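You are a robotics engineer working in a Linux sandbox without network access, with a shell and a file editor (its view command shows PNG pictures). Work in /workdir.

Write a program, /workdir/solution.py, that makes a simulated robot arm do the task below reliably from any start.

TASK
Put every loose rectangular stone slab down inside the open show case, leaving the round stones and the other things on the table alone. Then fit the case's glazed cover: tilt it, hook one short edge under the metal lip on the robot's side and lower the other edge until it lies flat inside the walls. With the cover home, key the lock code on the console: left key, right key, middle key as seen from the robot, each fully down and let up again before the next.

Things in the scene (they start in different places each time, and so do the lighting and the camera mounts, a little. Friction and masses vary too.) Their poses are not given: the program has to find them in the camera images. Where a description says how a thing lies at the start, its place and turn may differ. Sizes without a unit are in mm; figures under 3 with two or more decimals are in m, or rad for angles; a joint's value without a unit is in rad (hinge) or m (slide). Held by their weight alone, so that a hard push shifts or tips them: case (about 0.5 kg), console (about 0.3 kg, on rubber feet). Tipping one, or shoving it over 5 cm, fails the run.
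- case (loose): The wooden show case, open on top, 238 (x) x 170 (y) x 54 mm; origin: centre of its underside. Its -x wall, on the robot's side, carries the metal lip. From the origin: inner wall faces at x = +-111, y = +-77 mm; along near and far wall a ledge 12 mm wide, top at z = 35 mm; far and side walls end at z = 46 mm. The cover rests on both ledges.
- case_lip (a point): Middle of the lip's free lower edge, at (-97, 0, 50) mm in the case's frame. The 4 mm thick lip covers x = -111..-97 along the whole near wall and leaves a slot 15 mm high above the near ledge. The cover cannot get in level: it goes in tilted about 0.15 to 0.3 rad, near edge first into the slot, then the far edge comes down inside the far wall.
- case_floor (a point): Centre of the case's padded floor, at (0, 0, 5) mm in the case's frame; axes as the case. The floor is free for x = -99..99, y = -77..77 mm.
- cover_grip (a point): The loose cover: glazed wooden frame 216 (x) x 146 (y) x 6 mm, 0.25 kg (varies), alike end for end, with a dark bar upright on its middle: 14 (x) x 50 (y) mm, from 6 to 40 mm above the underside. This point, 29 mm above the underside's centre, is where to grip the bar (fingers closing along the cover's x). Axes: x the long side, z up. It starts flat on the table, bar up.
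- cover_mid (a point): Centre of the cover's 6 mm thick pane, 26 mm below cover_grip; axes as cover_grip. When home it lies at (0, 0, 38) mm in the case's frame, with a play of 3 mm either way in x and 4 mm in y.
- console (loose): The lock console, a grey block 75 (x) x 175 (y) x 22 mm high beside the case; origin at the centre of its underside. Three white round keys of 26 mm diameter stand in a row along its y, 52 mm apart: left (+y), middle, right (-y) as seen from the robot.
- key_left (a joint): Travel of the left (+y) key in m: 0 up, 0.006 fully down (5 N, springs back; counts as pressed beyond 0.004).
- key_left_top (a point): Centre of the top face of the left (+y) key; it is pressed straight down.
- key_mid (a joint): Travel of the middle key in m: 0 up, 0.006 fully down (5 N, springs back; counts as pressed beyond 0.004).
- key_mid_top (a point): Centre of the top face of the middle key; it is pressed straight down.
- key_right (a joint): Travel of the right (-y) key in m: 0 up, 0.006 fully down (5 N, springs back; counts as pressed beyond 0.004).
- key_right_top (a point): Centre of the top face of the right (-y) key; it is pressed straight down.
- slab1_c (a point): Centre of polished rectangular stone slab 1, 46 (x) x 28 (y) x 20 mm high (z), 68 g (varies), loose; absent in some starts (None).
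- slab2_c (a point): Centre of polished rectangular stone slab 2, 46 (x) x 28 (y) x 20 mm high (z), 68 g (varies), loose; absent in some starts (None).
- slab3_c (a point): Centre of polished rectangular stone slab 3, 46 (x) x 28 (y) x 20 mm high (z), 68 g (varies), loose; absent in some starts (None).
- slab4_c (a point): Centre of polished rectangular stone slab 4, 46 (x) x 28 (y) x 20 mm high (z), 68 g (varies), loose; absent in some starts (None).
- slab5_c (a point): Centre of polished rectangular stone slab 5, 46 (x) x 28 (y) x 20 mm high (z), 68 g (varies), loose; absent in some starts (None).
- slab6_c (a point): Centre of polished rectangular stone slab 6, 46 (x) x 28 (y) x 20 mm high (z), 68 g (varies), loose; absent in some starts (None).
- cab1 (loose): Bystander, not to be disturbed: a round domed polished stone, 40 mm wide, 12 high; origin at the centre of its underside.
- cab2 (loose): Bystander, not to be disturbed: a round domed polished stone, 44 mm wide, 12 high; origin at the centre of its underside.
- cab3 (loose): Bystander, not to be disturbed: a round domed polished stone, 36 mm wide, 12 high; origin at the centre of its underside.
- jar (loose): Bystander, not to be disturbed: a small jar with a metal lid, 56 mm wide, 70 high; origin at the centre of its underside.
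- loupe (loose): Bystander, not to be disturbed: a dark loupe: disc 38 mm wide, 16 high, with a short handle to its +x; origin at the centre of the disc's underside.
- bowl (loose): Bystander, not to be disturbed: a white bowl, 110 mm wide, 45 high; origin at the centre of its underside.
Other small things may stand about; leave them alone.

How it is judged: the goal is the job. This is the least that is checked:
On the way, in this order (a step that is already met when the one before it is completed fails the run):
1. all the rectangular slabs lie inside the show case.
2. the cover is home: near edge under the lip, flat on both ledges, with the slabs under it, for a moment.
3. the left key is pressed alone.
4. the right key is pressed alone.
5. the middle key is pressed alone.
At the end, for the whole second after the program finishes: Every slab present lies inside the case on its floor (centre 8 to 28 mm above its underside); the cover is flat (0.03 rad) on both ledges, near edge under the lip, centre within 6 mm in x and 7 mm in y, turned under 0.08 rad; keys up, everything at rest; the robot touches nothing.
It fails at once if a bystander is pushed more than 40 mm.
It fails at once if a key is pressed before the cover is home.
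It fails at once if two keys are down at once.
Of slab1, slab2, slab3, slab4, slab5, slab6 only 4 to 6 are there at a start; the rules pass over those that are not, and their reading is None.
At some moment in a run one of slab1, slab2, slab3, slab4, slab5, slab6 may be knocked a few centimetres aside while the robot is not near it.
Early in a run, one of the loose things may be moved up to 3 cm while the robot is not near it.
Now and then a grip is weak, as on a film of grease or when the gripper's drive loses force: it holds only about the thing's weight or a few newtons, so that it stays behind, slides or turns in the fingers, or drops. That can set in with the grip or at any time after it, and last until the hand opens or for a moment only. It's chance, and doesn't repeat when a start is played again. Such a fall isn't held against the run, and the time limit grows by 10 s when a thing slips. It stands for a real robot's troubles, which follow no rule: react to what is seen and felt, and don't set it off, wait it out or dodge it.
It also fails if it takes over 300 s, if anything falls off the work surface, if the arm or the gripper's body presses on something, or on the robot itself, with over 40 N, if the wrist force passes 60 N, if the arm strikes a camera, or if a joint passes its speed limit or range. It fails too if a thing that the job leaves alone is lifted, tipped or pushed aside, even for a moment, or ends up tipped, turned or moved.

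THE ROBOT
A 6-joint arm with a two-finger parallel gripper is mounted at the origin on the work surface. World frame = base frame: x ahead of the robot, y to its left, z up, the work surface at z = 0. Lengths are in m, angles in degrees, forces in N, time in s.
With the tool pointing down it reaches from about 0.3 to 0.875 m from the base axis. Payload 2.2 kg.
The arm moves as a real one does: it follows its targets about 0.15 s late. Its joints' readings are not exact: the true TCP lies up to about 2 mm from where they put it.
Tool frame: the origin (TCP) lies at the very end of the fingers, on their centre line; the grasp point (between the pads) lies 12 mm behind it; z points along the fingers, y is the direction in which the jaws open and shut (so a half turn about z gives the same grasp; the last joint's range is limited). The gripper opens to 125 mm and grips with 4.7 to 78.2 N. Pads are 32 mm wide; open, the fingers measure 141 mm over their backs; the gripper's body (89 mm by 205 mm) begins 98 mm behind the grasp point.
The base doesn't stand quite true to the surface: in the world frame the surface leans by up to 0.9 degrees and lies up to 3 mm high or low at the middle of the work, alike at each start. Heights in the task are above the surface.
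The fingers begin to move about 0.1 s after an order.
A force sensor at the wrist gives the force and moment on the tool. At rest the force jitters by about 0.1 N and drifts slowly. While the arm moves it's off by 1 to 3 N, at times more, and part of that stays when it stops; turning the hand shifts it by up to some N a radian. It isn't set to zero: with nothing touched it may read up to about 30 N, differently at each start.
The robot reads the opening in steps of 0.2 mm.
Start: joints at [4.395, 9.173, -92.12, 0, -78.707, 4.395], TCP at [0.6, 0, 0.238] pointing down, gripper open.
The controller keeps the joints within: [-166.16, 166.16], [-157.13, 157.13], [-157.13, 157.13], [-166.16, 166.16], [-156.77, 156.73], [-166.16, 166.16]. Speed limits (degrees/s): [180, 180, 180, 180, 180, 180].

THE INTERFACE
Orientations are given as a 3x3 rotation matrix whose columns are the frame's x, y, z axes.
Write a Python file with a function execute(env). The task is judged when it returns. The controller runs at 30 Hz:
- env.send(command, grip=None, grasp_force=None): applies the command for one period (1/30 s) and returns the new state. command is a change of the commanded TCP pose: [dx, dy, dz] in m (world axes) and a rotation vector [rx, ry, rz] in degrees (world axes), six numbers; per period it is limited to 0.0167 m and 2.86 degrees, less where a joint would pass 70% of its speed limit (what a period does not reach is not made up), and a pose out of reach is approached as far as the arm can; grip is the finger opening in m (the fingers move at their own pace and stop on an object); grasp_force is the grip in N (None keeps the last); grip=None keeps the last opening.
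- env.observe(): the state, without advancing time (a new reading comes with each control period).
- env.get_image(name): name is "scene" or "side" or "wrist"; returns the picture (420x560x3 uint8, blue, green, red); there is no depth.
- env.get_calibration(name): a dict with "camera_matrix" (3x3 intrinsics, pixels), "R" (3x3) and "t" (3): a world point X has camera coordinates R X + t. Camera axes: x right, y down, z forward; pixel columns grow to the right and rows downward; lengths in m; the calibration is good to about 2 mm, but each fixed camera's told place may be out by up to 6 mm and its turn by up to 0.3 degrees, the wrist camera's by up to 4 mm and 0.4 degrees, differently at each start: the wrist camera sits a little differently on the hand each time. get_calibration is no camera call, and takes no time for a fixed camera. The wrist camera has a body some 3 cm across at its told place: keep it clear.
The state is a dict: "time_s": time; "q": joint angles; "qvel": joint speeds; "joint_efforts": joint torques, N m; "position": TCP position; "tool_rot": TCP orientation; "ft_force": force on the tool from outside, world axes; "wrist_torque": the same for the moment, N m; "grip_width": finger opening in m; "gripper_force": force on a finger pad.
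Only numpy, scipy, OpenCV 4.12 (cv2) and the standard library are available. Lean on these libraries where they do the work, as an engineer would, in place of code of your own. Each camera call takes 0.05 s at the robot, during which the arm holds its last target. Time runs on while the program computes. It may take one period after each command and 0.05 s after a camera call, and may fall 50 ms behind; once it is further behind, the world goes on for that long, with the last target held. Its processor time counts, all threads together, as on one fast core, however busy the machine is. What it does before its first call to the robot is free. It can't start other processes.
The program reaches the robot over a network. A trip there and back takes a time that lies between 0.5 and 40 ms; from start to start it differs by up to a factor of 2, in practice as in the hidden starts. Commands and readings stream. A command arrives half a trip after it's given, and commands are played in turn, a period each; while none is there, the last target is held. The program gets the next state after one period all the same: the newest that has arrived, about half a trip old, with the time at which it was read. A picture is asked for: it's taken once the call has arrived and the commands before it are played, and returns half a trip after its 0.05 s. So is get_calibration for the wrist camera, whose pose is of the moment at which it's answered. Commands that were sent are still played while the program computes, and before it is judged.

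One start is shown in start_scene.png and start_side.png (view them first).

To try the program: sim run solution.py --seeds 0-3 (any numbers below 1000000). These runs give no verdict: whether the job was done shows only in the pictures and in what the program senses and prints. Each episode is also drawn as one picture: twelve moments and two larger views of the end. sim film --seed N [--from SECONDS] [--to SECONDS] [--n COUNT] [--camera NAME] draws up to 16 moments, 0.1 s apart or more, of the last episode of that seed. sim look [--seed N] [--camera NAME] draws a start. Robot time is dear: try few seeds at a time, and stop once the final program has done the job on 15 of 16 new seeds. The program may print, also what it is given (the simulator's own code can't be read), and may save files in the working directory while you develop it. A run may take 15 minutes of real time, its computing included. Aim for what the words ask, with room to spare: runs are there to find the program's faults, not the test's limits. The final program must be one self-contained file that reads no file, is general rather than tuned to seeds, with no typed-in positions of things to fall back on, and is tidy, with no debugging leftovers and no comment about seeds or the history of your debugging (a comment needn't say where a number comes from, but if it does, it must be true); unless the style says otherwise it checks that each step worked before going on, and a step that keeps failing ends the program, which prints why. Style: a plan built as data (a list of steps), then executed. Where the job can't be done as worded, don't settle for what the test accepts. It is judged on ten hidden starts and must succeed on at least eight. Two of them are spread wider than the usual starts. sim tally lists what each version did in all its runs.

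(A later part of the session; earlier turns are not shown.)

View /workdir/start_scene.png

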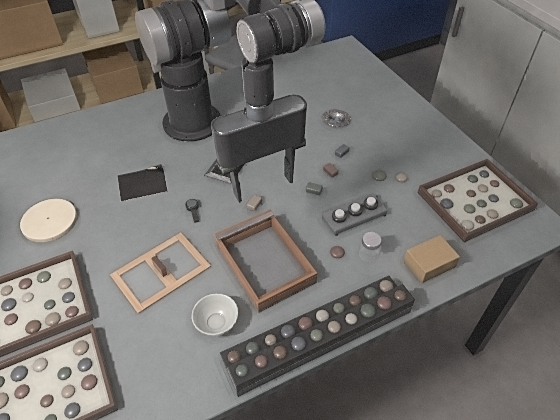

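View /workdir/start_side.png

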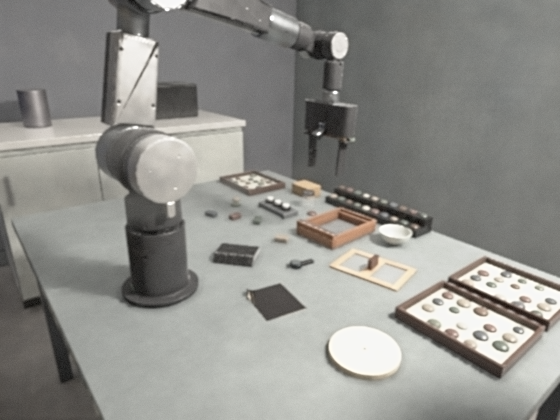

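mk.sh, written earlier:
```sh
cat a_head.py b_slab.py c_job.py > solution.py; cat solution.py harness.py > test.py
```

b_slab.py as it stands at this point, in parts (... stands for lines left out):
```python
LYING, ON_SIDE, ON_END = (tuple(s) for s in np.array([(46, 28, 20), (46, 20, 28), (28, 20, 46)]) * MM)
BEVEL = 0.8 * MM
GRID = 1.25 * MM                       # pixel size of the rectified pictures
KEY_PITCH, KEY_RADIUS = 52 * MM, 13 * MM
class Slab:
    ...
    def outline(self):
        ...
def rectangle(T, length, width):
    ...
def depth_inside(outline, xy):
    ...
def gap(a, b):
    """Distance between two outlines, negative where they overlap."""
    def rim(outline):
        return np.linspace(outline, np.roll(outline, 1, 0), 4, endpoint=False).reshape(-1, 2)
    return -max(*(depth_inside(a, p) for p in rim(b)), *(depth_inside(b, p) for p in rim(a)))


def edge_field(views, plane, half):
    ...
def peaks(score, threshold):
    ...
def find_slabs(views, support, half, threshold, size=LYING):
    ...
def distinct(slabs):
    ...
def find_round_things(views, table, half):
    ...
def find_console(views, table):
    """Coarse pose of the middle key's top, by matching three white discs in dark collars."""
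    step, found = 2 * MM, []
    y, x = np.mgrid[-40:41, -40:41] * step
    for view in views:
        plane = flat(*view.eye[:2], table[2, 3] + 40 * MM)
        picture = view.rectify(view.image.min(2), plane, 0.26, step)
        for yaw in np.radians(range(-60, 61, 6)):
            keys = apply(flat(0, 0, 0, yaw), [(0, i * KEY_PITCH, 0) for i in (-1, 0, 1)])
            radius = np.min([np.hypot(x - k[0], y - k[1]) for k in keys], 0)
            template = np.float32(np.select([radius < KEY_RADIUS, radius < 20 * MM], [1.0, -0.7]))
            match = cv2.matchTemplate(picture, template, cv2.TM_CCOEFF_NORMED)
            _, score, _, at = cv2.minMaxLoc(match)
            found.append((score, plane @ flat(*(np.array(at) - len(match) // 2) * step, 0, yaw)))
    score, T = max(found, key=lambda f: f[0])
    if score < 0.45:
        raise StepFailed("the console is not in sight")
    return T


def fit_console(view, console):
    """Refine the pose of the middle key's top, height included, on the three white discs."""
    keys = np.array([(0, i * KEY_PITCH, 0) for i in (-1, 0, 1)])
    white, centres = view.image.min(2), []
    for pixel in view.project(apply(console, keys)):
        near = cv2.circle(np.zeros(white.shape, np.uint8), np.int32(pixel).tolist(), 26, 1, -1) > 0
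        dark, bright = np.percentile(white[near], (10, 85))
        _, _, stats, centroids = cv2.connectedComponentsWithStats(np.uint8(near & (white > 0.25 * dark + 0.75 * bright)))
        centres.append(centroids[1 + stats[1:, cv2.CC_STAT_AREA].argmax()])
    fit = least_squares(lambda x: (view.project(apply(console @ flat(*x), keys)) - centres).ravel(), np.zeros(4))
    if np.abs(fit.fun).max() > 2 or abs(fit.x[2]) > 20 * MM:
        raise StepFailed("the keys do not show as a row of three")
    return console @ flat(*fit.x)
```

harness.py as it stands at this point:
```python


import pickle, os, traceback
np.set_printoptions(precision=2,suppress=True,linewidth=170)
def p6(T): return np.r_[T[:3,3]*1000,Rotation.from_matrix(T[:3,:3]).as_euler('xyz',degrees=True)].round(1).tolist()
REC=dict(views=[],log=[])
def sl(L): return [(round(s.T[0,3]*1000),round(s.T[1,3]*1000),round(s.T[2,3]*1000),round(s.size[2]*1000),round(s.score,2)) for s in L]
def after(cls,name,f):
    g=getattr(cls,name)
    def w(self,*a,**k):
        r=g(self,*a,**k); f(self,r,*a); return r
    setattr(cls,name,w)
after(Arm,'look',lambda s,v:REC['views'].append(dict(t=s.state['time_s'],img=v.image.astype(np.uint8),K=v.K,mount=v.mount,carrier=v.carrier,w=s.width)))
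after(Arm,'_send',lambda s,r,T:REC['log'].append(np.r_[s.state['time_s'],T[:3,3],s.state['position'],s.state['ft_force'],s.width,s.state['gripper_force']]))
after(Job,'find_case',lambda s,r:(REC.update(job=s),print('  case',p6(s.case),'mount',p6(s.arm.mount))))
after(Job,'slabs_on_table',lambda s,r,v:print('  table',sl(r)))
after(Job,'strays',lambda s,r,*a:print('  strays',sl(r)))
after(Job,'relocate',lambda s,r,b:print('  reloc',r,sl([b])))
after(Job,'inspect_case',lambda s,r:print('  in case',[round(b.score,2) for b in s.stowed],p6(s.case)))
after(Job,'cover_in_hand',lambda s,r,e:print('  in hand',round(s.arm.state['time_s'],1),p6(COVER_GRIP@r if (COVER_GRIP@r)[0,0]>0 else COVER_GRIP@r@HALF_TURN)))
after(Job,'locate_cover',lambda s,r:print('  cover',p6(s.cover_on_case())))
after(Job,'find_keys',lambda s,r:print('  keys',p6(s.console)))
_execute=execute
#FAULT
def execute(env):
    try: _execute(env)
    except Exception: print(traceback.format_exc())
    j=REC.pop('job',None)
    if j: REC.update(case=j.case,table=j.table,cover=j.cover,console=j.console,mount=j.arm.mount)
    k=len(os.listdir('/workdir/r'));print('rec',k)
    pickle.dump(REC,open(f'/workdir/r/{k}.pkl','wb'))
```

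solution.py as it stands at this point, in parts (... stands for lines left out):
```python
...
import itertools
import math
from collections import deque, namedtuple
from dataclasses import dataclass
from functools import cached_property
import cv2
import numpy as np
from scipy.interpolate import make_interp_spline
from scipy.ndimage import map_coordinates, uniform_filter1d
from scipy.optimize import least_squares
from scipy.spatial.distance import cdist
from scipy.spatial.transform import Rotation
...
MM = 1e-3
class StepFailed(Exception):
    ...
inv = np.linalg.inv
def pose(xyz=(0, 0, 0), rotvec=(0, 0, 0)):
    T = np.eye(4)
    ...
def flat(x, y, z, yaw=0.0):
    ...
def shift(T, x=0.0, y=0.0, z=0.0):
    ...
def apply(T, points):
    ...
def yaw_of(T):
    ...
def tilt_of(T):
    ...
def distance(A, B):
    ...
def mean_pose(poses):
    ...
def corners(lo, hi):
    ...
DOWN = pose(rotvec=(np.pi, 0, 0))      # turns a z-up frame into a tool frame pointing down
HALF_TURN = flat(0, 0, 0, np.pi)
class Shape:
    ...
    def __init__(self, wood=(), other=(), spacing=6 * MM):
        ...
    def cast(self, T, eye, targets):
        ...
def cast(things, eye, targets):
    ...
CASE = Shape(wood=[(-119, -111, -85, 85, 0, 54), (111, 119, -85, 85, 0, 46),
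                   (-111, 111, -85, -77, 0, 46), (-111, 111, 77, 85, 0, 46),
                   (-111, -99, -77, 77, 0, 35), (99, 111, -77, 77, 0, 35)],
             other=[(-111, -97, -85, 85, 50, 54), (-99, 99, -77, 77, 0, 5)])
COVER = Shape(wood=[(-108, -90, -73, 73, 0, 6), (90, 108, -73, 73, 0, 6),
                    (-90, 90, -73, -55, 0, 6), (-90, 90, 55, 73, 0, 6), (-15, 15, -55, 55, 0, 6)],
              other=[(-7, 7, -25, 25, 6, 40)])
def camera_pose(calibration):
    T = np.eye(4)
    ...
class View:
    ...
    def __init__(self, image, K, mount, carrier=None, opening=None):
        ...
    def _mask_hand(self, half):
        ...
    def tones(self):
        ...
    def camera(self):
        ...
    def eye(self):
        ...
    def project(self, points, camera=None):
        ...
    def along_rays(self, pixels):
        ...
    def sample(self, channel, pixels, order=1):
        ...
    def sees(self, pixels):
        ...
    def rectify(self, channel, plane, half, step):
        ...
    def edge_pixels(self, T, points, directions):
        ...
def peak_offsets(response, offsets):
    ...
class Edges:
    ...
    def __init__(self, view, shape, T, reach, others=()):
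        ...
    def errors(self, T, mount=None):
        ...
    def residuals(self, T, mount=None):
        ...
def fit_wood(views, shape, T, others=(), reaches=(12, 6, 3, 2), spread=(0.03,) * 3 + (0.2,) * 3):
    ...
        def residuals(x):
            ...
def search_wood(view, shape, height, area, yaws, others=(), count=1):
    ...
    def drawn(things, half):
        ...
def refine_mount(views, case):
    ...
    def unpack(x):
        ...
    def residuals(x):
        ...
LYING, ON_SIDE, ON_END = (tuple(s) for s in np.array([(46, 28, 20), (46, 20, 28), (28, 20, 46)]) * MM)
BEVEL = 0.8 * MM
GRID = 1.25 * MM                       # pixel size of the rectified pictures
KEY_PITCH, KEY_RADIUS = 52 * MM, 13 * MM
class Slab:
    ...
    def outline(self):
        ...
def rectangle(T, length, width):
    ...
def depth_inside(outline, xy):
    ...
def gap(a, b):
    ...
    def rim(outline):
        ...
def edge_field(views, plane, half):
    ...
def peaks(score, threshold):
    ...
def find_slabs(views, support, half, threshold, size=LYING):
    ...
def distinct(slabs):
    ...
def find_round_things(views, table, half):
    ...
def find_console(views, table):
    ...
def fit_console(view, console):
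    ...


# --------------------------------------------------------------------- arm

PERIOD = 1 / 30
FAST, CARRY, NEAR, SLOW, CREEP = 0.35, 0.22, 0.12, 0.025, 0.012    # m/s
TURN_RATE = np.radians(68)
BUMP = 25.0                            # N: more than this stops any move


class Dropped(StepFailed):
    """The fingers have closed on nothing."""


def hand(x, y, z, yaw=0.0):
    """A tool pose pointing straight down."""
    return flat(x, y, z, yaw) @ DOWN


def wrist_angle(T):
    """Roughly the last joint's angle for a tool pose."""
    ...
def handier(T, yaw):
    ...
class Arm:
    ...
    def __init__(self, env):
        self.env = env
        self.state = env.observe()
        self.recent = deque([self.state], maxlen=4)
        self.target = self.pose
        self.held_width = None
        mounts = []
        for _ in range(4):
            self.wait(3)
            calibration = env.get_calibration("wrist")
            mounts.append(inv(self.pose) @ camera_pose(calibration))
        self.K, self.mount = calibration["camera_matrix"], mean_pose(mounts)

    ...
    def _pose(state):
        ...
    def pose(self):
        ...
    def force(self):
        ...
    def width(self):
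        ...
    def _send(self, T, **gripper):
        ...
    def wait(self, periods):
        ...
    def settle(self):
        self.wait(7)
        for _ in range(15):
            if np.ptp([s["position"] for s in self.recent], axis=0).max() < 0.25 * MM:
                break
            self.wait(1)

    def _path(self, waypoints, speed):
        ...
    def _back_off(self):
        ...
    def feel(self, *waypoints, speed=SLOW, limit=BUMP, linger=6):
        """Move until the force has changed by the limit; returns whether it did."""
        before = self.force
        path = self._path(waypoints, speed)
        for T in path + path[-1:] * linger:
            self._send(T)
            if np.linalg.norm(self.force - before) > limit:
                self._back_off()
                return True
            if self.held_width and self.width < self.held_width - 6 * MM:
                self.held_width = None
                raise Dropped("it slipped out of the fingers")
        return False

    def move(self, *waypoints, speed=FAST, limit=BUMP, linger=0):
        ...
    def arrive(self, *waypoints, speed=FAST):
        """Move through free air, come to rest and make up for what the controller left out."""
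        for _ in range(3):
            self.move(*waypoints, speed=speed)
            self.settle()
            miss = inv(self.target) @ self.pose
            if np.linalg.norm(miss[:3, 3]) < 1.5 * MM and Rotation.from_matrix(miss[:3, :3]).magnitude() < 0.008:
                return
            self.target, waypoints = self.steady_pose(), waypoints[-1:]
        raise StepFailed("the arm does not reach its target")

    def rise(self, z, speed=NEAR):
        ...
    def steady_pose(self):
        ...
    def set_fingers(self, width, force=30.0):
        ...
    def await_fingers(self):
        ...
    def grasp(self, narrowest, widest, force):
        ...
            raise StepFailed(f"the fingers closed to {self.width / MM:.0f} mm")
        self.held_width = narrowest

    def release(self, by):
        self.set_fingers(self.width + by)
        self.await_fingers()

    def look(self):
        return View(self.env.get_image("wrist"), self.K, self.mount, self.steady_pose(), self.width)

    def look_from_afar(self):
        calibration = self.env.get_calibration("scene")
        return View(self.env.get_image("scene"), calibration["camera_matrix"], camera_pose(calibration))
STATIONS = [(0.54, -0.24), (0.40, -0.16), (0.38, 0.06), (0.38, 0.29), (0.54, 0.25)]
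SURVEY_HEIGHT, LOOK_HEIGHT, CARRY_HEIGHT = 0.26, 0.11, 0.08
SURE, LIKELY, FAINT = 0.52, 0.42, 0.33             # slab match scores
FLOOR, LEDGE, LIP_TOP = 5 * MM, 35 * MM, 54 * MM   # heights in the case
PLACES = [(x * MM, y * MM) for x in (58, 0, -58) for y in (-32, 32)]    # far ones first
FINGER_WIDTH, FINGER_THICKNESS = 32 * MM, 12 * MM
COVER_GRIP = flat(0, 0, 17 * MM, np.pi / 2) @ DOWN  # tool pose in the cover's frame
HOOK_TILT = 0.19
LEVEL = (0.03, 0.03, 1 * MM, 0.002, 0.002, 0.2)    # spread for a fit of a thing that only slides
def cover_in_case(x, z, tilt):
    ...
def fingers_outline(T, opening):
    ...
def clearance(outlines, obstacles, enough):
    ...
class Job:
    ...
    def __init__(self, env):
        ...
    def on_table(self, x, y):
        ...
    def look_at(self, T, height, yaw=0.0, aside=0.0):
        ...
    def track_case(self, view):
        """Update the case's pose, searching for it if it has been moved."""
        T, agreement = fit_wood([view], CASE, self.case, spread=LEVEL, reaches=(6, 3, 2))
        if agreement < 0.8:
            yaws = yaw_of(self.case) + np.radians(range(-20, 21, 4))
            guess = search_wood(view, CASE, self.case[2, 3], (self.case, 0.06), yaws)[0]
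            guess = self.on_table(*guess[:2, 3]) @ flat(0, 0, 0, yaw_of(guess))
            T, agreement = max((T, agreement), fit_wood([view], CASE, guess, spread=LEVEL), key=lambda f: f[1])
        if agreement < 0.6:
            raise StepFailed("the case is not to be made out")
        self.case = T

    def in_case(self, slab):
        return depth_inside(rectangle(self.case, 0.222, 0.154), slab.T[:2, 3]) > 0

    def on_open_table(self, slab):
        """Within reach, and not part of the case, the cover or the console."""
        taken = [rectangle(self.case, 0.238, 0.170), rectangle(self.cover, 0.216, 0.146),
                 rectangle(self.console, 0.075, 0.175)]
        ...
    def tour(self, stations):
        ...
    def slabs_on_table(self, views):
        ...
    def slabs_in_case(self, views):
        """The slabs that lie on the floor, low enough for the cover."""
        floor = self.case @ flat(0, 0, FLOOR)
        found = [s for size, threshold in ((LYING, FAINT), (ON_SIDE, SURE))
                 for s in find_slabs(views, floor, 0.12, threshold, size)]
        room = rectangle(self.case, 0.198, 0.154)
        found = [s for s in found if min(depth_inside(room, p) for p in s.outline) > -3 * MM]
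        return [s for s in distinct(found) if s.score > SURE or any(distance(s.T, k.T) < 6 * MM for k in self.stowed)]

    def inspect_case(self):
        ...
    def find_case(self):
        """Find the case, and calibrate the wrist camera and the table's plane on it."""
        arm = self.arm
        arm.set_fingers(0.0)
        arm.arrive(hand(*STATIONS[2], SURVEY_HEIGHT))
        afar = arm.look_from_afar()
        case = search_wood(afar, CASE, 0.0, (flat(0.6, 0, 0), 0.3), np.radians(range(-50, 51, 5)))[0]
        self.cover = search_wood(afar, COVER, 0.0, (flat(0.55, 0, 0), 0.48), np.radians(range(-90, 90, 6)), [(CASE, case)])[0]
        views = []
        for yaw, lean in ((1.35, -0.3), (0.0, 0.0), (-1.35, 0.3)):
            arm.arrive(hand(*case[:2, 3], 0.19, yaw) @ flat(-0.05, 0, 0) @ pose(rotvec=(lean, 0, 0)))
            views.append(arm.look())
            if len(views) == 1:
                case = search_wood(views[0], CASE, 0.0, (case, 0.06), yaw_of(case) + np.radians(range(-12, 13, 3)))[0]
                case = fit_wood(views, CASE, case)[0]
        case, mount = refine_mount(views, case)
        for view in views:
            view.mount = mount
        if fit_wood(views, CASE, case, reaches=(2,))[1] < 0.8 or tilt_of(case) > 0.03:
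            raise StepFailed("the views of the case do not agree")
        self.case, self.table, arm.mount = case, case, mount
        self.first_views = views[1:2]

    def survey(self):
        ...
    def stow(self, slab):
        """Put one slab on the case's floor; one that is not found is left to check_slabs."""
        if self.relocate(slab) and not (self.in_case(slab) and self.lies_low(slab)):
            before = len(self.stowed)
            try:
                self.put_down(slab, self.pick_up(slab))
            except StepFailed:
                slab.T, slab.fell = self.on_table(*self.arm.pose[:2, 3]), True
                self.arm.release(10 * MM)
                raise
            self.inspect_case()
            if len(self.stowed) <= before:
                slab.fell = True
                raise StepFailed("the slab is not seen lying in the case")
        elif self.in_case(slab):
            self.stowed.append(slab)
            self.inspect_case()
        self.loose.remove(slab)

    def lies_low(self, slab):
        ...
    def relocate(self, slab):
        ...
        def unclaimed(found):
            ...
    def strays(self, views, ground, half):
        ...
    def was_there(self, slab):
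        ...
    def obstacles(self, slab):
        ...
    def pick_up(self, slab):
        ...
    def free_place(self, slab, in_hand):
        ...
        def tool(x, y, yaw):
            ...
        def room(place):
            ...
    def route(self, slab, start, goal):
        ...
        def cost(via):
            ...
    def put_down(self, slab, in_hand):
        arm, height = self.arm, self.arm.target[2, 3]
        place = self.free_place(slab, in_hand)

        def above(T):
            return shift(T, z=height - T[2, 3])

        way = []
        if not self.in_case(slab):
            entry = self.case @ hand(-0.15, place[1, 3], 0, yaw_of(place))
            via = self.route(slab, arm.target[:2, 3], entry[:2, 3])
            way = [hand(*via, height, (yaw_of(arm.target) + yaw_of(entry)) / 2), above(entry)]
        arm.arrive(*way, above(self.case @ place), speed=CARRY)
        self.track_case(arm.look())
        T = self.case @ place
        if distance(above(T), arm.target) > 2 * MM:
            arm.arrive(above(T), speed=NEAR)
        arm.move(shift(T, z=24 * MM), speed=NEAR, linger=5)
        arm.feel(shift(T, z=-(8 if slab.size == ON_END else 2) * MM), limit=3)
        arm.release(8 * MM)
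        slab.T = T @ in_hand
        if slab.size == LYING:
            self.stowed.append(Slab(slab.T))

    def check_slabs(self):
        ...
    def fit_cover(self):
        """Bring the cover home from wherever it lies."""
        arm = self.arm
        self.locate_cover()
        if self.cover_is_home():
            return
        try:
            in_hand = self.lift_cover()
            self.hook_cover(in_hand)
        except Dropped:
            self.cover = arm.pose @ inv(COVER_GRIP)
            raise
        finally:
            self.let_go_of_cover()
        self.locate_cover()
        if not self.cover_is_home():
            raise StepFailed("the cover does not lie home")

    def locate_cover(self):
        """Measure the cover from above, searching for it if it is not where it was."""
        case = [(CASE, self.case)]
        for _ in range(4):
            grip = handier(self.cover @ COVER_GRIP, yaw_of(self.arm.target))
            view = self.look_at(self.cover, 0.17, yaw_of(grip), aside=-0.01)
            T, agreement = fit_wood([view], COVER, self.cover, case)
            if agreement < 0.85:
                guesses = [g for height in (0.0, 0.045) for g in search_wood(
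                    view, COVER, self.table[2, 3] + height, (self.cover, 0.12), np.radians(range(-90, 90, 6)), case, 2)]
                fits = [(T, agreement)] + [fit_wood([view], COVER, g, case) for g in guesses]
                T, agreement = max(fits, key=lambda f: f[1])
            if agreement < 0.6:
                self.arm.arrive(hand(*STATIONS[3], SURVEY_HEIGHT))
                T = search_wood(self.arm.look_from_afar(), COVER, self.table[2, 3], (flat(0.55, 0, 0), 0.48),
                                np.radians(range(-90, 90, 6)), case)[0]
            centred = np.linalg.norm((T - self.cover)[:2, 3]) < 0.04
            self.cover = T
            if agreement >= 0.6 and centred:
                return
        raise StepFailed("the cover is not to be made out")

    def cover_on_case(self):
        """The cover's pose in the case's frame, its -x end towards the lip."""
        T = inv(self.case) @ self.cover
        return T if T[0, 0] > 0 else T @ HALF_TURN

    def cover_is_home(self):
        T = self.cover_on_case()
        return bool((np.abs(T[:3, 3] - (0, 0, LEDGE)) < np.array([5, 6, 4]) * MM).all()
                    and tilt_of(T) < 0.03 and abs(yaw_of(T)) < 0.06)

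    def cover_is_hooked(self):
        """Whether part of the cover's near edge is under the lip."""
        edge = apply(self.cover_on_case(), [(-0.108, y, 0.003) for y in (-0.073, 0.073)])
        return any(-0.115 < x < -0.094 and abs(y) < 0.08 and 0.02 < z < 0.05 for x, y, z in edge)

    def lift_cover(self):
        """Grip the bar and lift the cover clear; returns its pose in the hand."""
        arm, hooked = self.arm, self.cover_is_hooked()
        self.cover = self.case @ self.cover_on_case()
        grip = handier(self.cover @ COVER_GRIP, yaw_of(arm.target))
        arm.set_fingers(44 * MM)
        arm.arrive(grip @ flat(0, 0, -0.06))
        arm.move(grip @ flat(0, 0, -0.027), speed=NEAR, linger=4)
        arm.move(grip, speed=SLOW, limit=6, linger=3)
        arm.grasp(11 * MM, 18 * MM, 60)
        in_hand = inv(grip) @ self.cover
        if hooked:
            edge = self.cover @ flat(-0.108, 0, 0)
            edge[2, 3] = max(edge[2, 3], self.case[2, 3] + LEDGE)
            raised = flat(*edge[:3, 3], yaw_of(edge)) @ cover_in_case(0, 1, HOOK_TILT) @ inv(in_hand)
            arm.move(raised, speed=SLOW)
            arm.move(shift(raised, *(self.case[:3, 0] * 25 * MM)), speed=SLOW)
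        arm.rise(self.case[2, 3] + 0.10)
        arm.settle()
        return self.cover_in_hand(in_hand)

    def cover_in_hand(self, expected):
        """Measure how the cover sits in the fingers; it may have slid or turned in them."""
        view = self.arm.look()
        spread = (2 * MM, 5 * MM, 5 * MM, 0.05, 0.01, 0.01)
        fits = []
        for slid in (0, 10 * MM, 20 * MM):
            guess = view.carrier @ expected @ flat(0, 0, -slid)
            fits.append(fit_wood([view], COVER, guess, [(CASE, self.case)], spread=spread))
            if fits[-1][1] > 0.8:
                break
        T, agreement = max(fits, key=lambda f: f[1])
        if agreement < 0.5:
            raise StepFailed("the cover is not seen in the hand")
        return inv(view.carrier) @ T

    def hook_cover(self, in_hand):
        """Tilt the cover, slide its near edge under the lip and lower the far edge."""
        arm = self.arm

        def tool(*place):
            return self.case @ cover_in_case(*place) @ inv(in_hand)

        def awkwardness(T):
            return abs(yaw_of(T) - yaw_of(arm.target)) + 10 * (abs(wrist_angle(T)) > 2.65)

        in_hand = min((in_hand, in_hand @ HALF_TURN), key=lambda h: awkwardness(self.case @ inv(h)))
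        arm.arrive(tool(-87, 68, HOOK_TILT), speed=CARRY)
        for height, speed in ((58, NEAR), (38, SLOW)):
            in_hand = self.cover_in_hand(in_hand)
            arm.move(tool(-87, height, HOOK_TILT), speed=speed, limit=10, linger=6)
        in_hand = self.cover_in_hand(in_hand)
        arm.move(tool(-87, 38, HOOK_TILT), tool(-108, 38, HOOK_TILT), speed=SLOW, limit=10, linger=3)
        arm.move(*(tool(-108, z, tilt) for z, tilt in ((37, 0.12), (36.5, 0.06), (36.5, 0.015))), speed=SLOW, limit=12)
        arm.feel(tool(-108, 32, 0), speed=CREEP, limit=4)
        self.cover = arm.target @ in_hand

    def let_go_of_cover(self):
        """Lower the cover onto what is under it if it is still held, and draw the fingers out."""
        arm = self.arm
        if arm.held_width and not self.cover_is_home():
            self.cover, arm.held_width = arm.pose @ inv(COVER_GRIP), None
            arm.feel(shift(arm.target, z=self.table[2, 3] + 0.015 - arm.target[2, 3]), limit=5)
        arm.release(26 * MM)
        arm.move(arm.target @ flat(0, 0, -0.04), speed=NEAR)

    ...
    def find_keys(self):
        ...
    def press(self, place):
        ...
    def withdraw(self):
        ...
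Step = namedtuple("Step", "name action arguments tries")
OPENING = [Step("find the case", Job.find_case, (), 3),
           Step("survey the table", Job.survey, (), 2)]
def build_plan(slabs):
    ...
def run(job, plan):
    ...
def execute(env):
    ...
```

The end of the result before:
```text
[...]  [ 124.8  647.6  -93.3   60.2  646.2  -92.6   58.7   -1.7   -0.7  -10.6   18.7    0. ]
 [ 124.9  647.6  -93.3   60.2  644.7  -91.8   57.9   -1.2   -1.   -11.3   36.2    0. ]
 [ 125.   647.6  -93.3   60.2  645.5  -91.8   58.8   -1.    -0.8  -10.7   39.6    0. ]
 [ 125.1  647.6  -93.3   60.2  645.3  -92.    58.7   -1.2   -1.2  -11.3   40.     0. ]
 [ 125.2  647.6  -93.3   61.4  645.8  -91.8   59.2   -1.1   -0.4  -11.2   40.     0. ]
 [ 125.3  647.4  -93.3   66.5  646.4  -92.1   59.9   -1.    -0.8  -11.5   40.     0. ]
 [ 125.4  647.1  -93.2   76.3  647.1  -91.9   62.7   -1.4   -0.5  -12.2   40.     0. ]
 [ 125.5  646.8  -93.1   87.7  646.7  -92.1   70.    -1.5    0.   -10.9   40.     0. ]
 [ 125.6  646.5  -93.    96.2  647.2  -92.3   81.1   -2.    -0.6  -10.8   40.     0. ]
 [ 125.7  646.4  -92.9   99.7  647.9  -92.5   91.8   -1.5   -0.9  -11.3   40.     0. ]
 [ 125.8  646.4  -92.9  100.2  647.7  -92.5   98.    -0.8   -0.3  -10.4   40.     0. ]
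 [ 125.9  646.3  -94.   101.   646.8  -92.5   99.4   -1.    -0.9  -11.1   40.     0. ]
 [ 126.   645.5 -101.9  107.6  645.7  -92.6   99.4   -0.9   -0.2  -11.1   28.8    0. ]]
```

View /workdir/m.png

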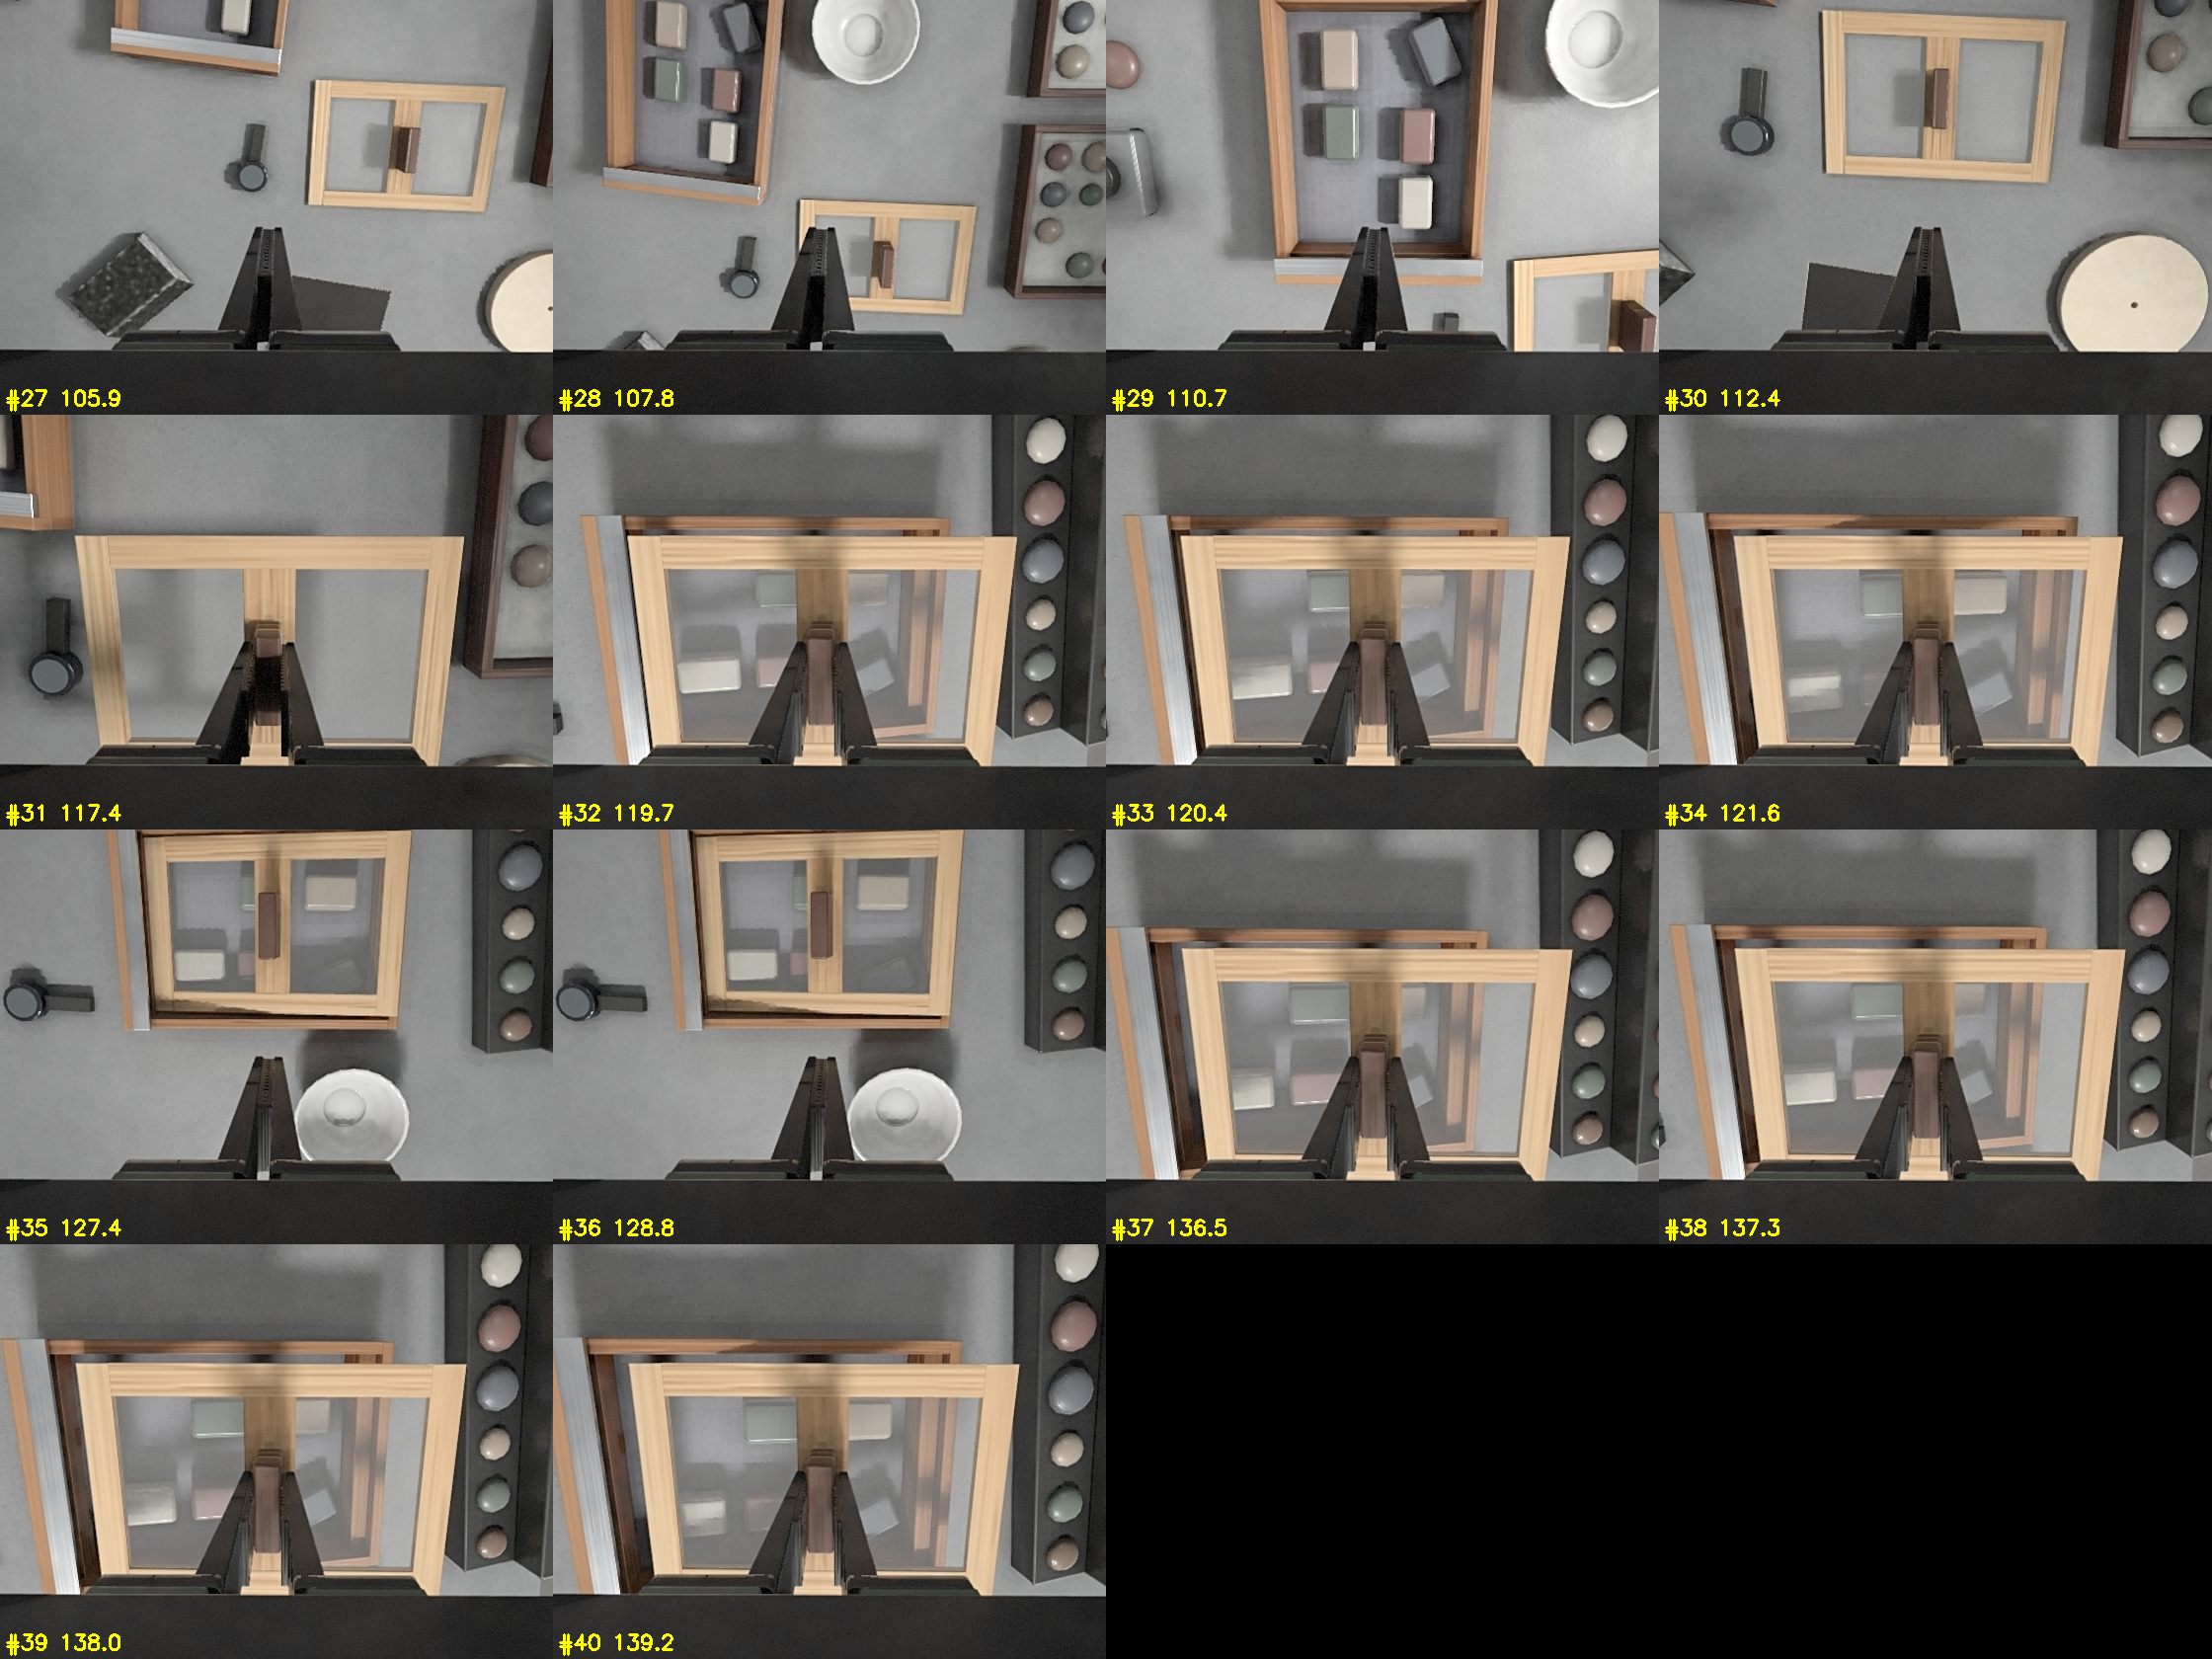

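```bash
cd /workdir; cat > t_util.py <<'E'
import pickle,sys,time
exec(open('solution.py').read())
np.set_printoptions(precision=2,suppress=True,linewidth=170)
def p6(T): return np.r_[T[:3,3]*1000,Rotation.from_matrix(T[:3,:3]).as_euler('xyz',degrees=True)].round(1).tolist()
def rec(k):
    R=pickle.load(open(f'r/{k}.pkl','rb'))
    return R,[View(v['img'],v['K'],R['mount'],v['carrier'],v['w']) for v in R['views']]
E
cat > t3.py <<'E'
exec(open('t_util.py').read())
R,V=rec(0);C=R['case'];print(p6(C))
for i in (31,32,33,34,37,40):
  v=V[i];G=v.carrier@inv(COVER_GRIP)
  T,q=fit_wood([v],COVER,G,[(CASE,C)],spread=(1e-3,5e-3,5e-3,.05,1e-4,.01))
  T2,q2=fit_wood([v],CASE,C,[(COVER,T)],spread=LEVEL)
  print(i,p6(inv(G)@T),round(q,2),'case',p6(inv(C)@T2),q2)
F=C@flat(0,0,FLOOR)
for vs in ([29],[28,29]):
  print(vs)
  for s in find_slabs([V[i] for i in vs],F,.12,.33):
    c=V[29].rectify(V[29].tones,s.T@flat(0,0,.02),.008,.001).mean((0,1))
    print(p6(inv(C)@s.T),round(s.score,2),c)
L=np.array(R['log'])
for i in range(1,len(L)):
  if L[i,11]==0 and L[i-1,11]>0: print(L[i,0],L[i-25:i:3,6]*1000,L[i-25:i:3,9])
E
python3 t3.py
```

```text
Traceback (most recent call last):
  File "/workdir/t3.py", line 2, in <module>
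    R,V=rec(0);C=R['case'];print(p6(C))
        ~~~^^^
  File "<string>", line 7, in rec
KeyError: 'mount'
```

```bash
cd /workdir; sed -i "s/^after(Job,'find_case'.*/after(Job,'__init__',lambda s,r,e:REC.update(job=s))/; s/^after(Job,'find_keys'.*//" harness.py
python3 - <<'E'
exec(open('t_util.py').read())
R=pickle.load(open('r/0.pkl','rb'));R['mount']=R['views'][-1]['mount']
R['case']=pose((.6462,-.0947,.0033),Rotation.from_euler('xyz',[-.4,0,-7.1],degrees=True).as_rotvec());pickle.dump(R,open('r/0.pkl','wb'))
print(p6(inv(R['views'][0]['mount'])@R['mount']))
E
python3 t3.py
```

```text
[-1.8, -2.5, -0.8, 0.1, -0.1, -0.2]
[646.2, -94.7, 3.3, -0.4, 0.0, -7.1]
31 [-0.2, -0.0, -0.7, 0.1, -0.0, -0.1] 1.0 case [-0.6, -0.2, -0.1, 0.0, -0.0, 0.5] 0.475
32 [-0.4, -0.0, -0.2, 0.0, 0.0, -0.0] 0.96 case [-0.4, 0.1, -0.7, 0.0, 0.0, 0.0] 0.8797814207650273
33 [-0.4, -0.0, -0.2, 0.1, 0.0, -0.0] 0.96 case [-0.7, 0.3, -0.9, 0.0, 0.0, 0.0] 0.9832402234636871
34 [-0.4, -0.0, -0.4, 0.1, 0.0, -0.0] 0.96 case [-0.7, 0.2, -0.8, 0.0, -0.0, 0.1] 0.8848484848484849
37 [-0.1, 1.3, 1.2, 0.1, 0.0, -0.1] 0.96 case [-6.8, 0.8, -0.7, 0.1, 0.0, 0.2] 0.9707602339181286
40 [-0.1, 1.3, 0.9, 0.4, 0.0, -0.1] 0.96 case [-7.0, 0.7, -0.8, 0.0, 0.0, 0.2] 0.9615384615384616
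[29]
[58.7, 31.3, 5.0, -0.0, 0.0, 0.0] 0.86 [5.24 0.45 0.04]
[-0.0, -31.2, 5.0, -0.0, 0.0, 0.0] 0.81 [ 5.05  0.66 -0.24]
[65.0, -45.0, 5.0, 0.0, 0.0, 25.0] 0.78 [ 5.04 -0.14 -0.01]
[2.5, 31.2, 5.0, -0.0, 0.0, 0.0] 0.76 [ 4.99 -0.    0.27]
[-56.3, -31.2, 5.0, -0.0, 0.0, 0.0] 0.72 [5.4  0.21 0.07]
[28, 29]
[-57.5, -32.5, 5.0, -0.0, 0.0, 0.0] 0.85 [5.4  0.21 0.07]
[58.7, 31.3, 5.0, -0.0, 0.0, 0.0] 0.83 [5.24 0.45 0.04]
[0.0, -32.5, 5.0, -0.0, 0.0, 0.0] 0.78 [ 5.06  0.65 -0.24]
[2.5, 31.2, 5.0, -0.0, 0.0, 0.0] 0.77 [ 4.99 -0.    0.27]
[65.0, -45.0, 5.0, 0.0, 0.0, 25.0] 0.69 [ 5.04 -0.14 -0.01]
32.25 [84.35 84.4  84.39 84.39 84.41 84.4  84.43 84.38 84.15] [-11.57 -11.66 -11.58 -11.76 -11.64 -11.73 -11.52 -11.76 -11.16]
49.4917 [20.14 17.69 15.2  12.72 12.53 12.48 12.47 12.51 12.49] [-12.08 -11.94 -11.74 -11.88  -8.08  -5.41  -5.35  -5.82  -7.86]
65.0417 [22.01 19.49 17.   14.5  12.36 12.39 12.4  12.38 12.44] [-12.14 -12.   -11.82 -11.6   -2.08  -6.82  -6.85  -7.79 -10.49]
79.675 [21.9  19.39 16.93 14.42 12.09 11.67 11.69 11.7  11.69] [-11.43 -10.77 -11.29 -11.67 -11.77  -8.52 -10.31  -9.93 -10.93]
94.8333 [19.12 16.64 14.14 11.71 10.85 10.82 10.87 10.87 10.83] [-11.92 -11.85 -11.76 -11.58  -8.11  -7.16  -7.09  -7.27  -7.32]
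124.7667 [60.07 60.5  60.57 60.55 60.22 58.98 59.03 59.36 59.1 ] [ -3.18  -3.29  -3.49  -1.28   3.12   5.3   -4.07 -10.64 -10.01]
142.4417 [62.45 62.29 61.54 61.06 61.04 61.17 61.63 61.57 61.09] [ -1.76  -1.06   2.    11.79  10.23  -0.08  -1.32  -8.47 -11.25]
157.175 [59.92 60.1  60.11 60.06 59.   58.08 58.1  58.07 57.51] [ -0.74  -1.    -0.64   2.55   5.07   9.42  -1.36  -8.86 -11.61]
175.2333 [63.66 63.73 63.99 64.24 64.23 63.24 63.28 63.25 63.05] [ 1.32 -3.54 -3.28 -2.24  3.05  4.71 -2.02 -8.26 -9.07]
191.9667 [55.02 54.59 53.74 52.6  51.5  50.36 49.74 49.7  49.47] [-8.67 -8.15 -7.76 -7.59 -7.49 -7.53 -7.31 -7.   -9.17]
192.2667 [52.6  51.5  50.36 49.74 49.7  49.47 46.4  47.37 46.64] [ -7.59  -7.49  -7.53  -7.31  -7.    -9.17 -12.26 -10.46 -10.91]
192.4667 [50.36 49.74 49.7  49.47 46.4  47.37 46.64 47.2  46.71] [ -7.53  -7.31  -7.    -9.17 -12.26 -10.46 -10.91 -10.58 -11.2 ]
```

```bash
cd /workdir; cat > ed.py <<'E'
def rep(f,*pairs):
    s=open(f).read()
    for a,b in zip(pairs[::2],pairs[1::2]):
        assert s.count(a)==1,(s.count(a),a)
        s=s.replace(a,b)
    open(f,'w').write(s)
E
python3 - <<'E'
from ed import rep
rep('b_slab.py','''    def rim(outline):
        return np.linspace(outline, np.roll(outline, 1, 0), 4, endpoint=False).reshape(-1, 2)
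    return -max(*(depth_inside(a, p) for p in rim(b)), *(depth_inside(b, p) for p in rim(a)))''',
'''    def probes(outline):
        rim = np.linspace(outline, np.roll(outline, 1, 0), 4, endpoint=False).reshape(-1, 2)
        return [outline.mean(0), *rim]
    return -max(*(depth_inside(a, p) for p in probes(b)), *(depth_inside(b, p) for p in probes(a)))''')
rep('c_job.py',
'''        self.target = self.pose
        self.held''','''        self.target = hand(*START)
        self.held''',
'''BUMP = 25.0 ''','''START = (0.6, 0.0, 0.238)              # the controller's first target, tool pointing down
BUMP = 25.0 ''',
'''< 1.5 * MM and Rotation.from_matrix(miss[:3, :3]).magnitude() < 0.008''','''< 4 * MM and Rotation.from_matrix(miss[:3, :3]).magnitude() < 0.012''',
'''            self.target, waypoints = self.steady_pose(), waypoints[-1:]''','''            self.wait(20)
            self.target, waypoints = self.steady_pose(), waypoints[-1:]''',
'''        self.wait(7)
        for _ in range(15):''','''        self.wait(8)
        for _ in range(15):''',
'''    def look(self):''','''    def set_down(self, lowest):
        """Lower whatever is still held until it rests on something."""
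        if self.held_width:
            self.held_width = None
            self.settle()
            self.feel(shift(self.target, z=min(0.0, lowest - self.target[2, 3])), limit=4)

    def look(self):''',
'''                self.arm.release(10 * MM)''','''                self.arm.set_down(self.table[2, 3] + 3 * MM)
                self.arm.release(10 * MM)''',
'''        found = [s for s in found if min(depth_inside(room, p) for p in s.outline) > -3 * MM]
        return [s for s in distinct(found) if s.score > SURE or any(distance(s.T, k.T) < 6 * MM for k in self.stowed)]
''','''        found = distinct(s for s in found if min(depth_inside(room, p) for p in s.outline) > -3 * MM)
        in_place = [s for s in found if any(distance(s.T, k.T) < 6 * MM for k in self.stowed)]
        shifted = [s for s in found if s not in in_place and s.score > SURE]
        return (in_place + shifted)[:len(self.stowed)]
''',
'''"""The slabs that lie on the floor, low enough for the cover."""''','''"""Of the slabs put in, those seen lying on the floor, low enough for the cover."""''',
'''        if slab.size == LYING:
            self.stowed.append(Slab(slab.T))''','''        self.stowed.append(Slab(slab.T))''',
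'''            way = [hand(*via, height, (yaw_of(arm.target) + yaw_of(entry)) / 2), above(entry)]''',
'''            points = np.array([arm.target[:2, 3], via, entry[:2, 3], (self.case @ place)[:2, 3]])
            covered = np.cumsum(np.linalg.norm(np.diff(points, axis=0), axis=1))
            yaws = np.interp(covered, (0, covered[-1]), (yaw_of(arm.target), yaw_of(entry)))
            way = [hand(*xy, height, yaw) for xy, yaw in zip(points[1:3], yaws)]''',
'''        if agreement < 0.6:
            raise StepFailed("the case is not to be made out")
        self.case = T
''','''        if agreement < 0.6:
            raise StepFailed("the case is not to be made out")
        self.case = T

    def track_covered_case(self, view, cover):
        """Update the case's pose from what shows of it around the cover."""
        if np.linalg.norm((cover - self.case)[:2, 3]) < 0.08:
            T, agreement = fit_wood([view], CASE, self.case, [(COVER, cover)], spread=LEVEL)
            if agreement > 0.75:
                self.case = T
''',
'''            if agreement >= 0.6 and centred:
''','''            if agreement >= 0.6 and centred:
                self.track_covered_case(view, T)
                self.cover = fit_wood([view], COVER, T, [(CASE, self.case)], reaches=(3, 2))[0]
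''',
'''        spread = (2 * MM, 5 * MM, 5 * MM, 0.05, 0.01, 0.01)
''','''        spread = (1 * MM, 5 * MM, 5 * MM, 0.05, 1e-4, 0.01)    # the pads hold its pitch
''',
'''        return inv(view.carrier) @ T
''','''        self.track_covered_case(view, T)
        return inv(view.carrier) @ T
''',
'''        for height, speed in ((58, NEAR), (38, SLOW)):
            in_hand = self.cover_in_hand(in_hand)
            arm.move(tool(-87, height, HOOK_TILT), speed=speed, limit=10, linger=6)
        in_hand = self.cover_in_hand(in_hand)
        arm.move(tool(-87, 38, HOOK_TILT), tool(-108, 38, HOOK_TILT), speed=SLOW, limit=10, linger=3)
        arm.move(*(tool(-108, z, tilt) for z, tilt in ((37, 0.12), (36.5, 0.06), (36.5, 0.015))), speed=SLOW, limit=12)
        arm.feel(tool(-108, 32, 0), speed=CREEP, limit=4)
        self.cover = arm.target @ in_hand
''','''        in_hand = self.cover_in_hand(in_hand)
        arm.move(tool(-87, 58, HOOK_TILT), tool(-87, 40, HOOK_TILT), speed=SLOW, limit=6, linger=8)
        in_hand = self.cover_in_hand(in_hand)
        arm.move(tool(-90, 40, HOOK_TILT), tool(-101, 39.5, HOOK_TILT), speed=SLOW, limit=3.5, linger=6)
        arm.feel(tool(-108.5, 38.5, HOOK_TILT), speed=CREEP, limit=3.5)
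        in_hand = self.cover_in_hand(in_hand)
        if not self.cover_is_hooked(arm.pose @ in_hand):
            raise StepFailed("the cover's edge is not under the lip")
        arm.feel(*(tool(-108.3, z, tilt) for z, tilt in ((38.5, HOOK_TILT), (37.5, 0.1), (37, 0.03))), limit=6, linger=0)
        arm.feel(tool(-108.3, 37, 0.01), tool(-108.3, 32, 0), speed=CREEP, limit=5)
        arm.release(26 * MM)
''',
'''        if arm.held_width and not self.cover_is_home():
            self.cover, arm.held_width = arm.pose @ inv(COVER_GRIP), None
            arm.feel(shift(arm.target, z=self.table[2, 3] + 0.015 - arm.target[2, 3]), limit=5)
        arm.release(26 * MM)
        arm.move(arm.target @ flat(0, 0, -0.04), speed=NEAR)''','''        arm.set_down(self.table[2, 3] + 0.015)
        arm.set_fingers(40 * MM)
        arm.await_fingers()
        self.cover = arm.pose @ inv(COVER_GRIP)
        arm.move(arm.target @ flat(0, 0, -0.04), speed=NEAR)''',
'''        arm.release(26 * MM)
''','''        arm.held_width = None
''',
'''            in_hand = self.lift_cover()
            self.hook_cover(in_hand)
        except Dropped:
            self.cover = arm.pose @ inv(COVER_GRIP)
            raise
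''','''            self.hook_cover(self.lift_cover())
''',
'''        arm = self.arm
        self.locate_cover()
        if self.cover_is_home():''','''        self.locate_cover()
        if self.cover_is_home():''',
'''    def cover_on_case(self):
        """The cover's pose in the case's frame, its -x end towards the lip."""
        T = inv(self.case) @ self.cover''','''    def cover_on_case(self, cover):
        """The cover's pose in the case's frame, its -x end towards the lip."""
        T = inv(self.case) @ cover''',
'''        T = self.cover_on_case()
''','''        T = self.cover_on_case(self.cover)
''',
'def cover_is_hooked(self):','def cover_is_hooked(self, cover):',
'apply(self.cover_on_case(), [','apply(self.cover_on_case(cover), [',
'''self.cover_is_hooked()
        self.cover = self.case @ self.cover_on_case()''','''self.cover_is_hooked(self.cover)
        self.cover = self.case @ self.cover_on_case(self.cover)''',
'''class Dropped(StepFailed):
    """The fingers have closed on nothing."""


''','',
'raise Dropped(','raise StepFailed(',
'''        arm.arrive(tool(-87, 68, HOOK_TILT), speed=CARRY)''','''        arm.arrive(tool(-87, 66, HOOK_TILT), speed=CARRY)''',
)
rep('harness.py','s.cover_on_case()','s.cover_on_case(s.cover)',"else COVER_GRIP@r@HALF_TURN)))","else COVER_GRIP@r@HALF_TURN),'edge',p6(s.cover_on_case(s.arm.pose@r)@flat(-.108,0,0))))",
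"_execute=execute","""_fc=fit_console
def fit_console(*a):
    r=_fc(*a);print('  keys',p6(r));return r
_execute=execute""")
E
sh mk.sh; time sim run test.py --seeds 3
```

```text
seed 3: ran (102.29 s, 3.6 s of it while the program computed)
  peaks (forces smoothed over 0.04 s; joint_speed as a share of its limit): {'wrist_N': 9.43, 'joint_speed': 0.56}
  printed:
      9.3 s  find the case: done
      table [(375, 267, -1, 20, 0.76), (416, 460, -4, 20, 0.76), (476, 125, 0, 20, 0.73), (419, 221, -1, 20, 0.59)]
     17.4 s  survey the table: done
      reloc True [(476, 125, 0, 20, 0.8)]
      in case [0.84] [532.0, -11.1, 1.9, -0.7, 0.3, 1.5]
     32.5 s  stow slab 1: done
      reloc True [(419, 221, -1, 20, 0.63)]
      in case [0.83, 0.75] [531.9, -11.0, 1.8, -0.7, 0.3, 1.5]
     47.3 s  stow slab 2: done
      reloc True [(375, 269, -1, 20, 0.82)]
      in case [0.86, 0.84, 0.75] [531.9, -11.1, 1.8, -0.6, 0.3, 1.5]
     62.1 s  stow slab 3: done
      reloc True [(402, 507, -4, 20, 0.86)]
     68.6 s  stow slab 4, try 1: the hand met something on its way
      strays [(403, 508, -4, 20, 0.85)]
      reloc True [(403, 508, -4, 20, 0.85)]
     76.7 s  stow slab 4, try 2: the hand met something on its way
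      strays [(403, 508, -4, 20, 0.85)]
      reloc True [(403, 508, -4, 20, 0.85)]
     84.8 s  stow slab 4, try 3: the hand met something on its way
      strays [(402, 508, -4, 20, 0.85)]
      reloc True [(402, 508, -4, 20, 0.85)]
     92.9 s  stow slab 4, try 4: the hand met something on its way
      strays [(402, 508, -4, 20, 0.86)]
      reloc True [(402, 508, -4, 20, 0.86)]
    101.0 s  stow slab 4, try 5: the hand met something on its way
    Stopped: could not stow slab 4.
    rec 1
seed 3 drawn, picture: /workdir/pics/film_4_3.png
1 run

real	1m53.590s
user	0m0.039s
sys	0m0.009s
```

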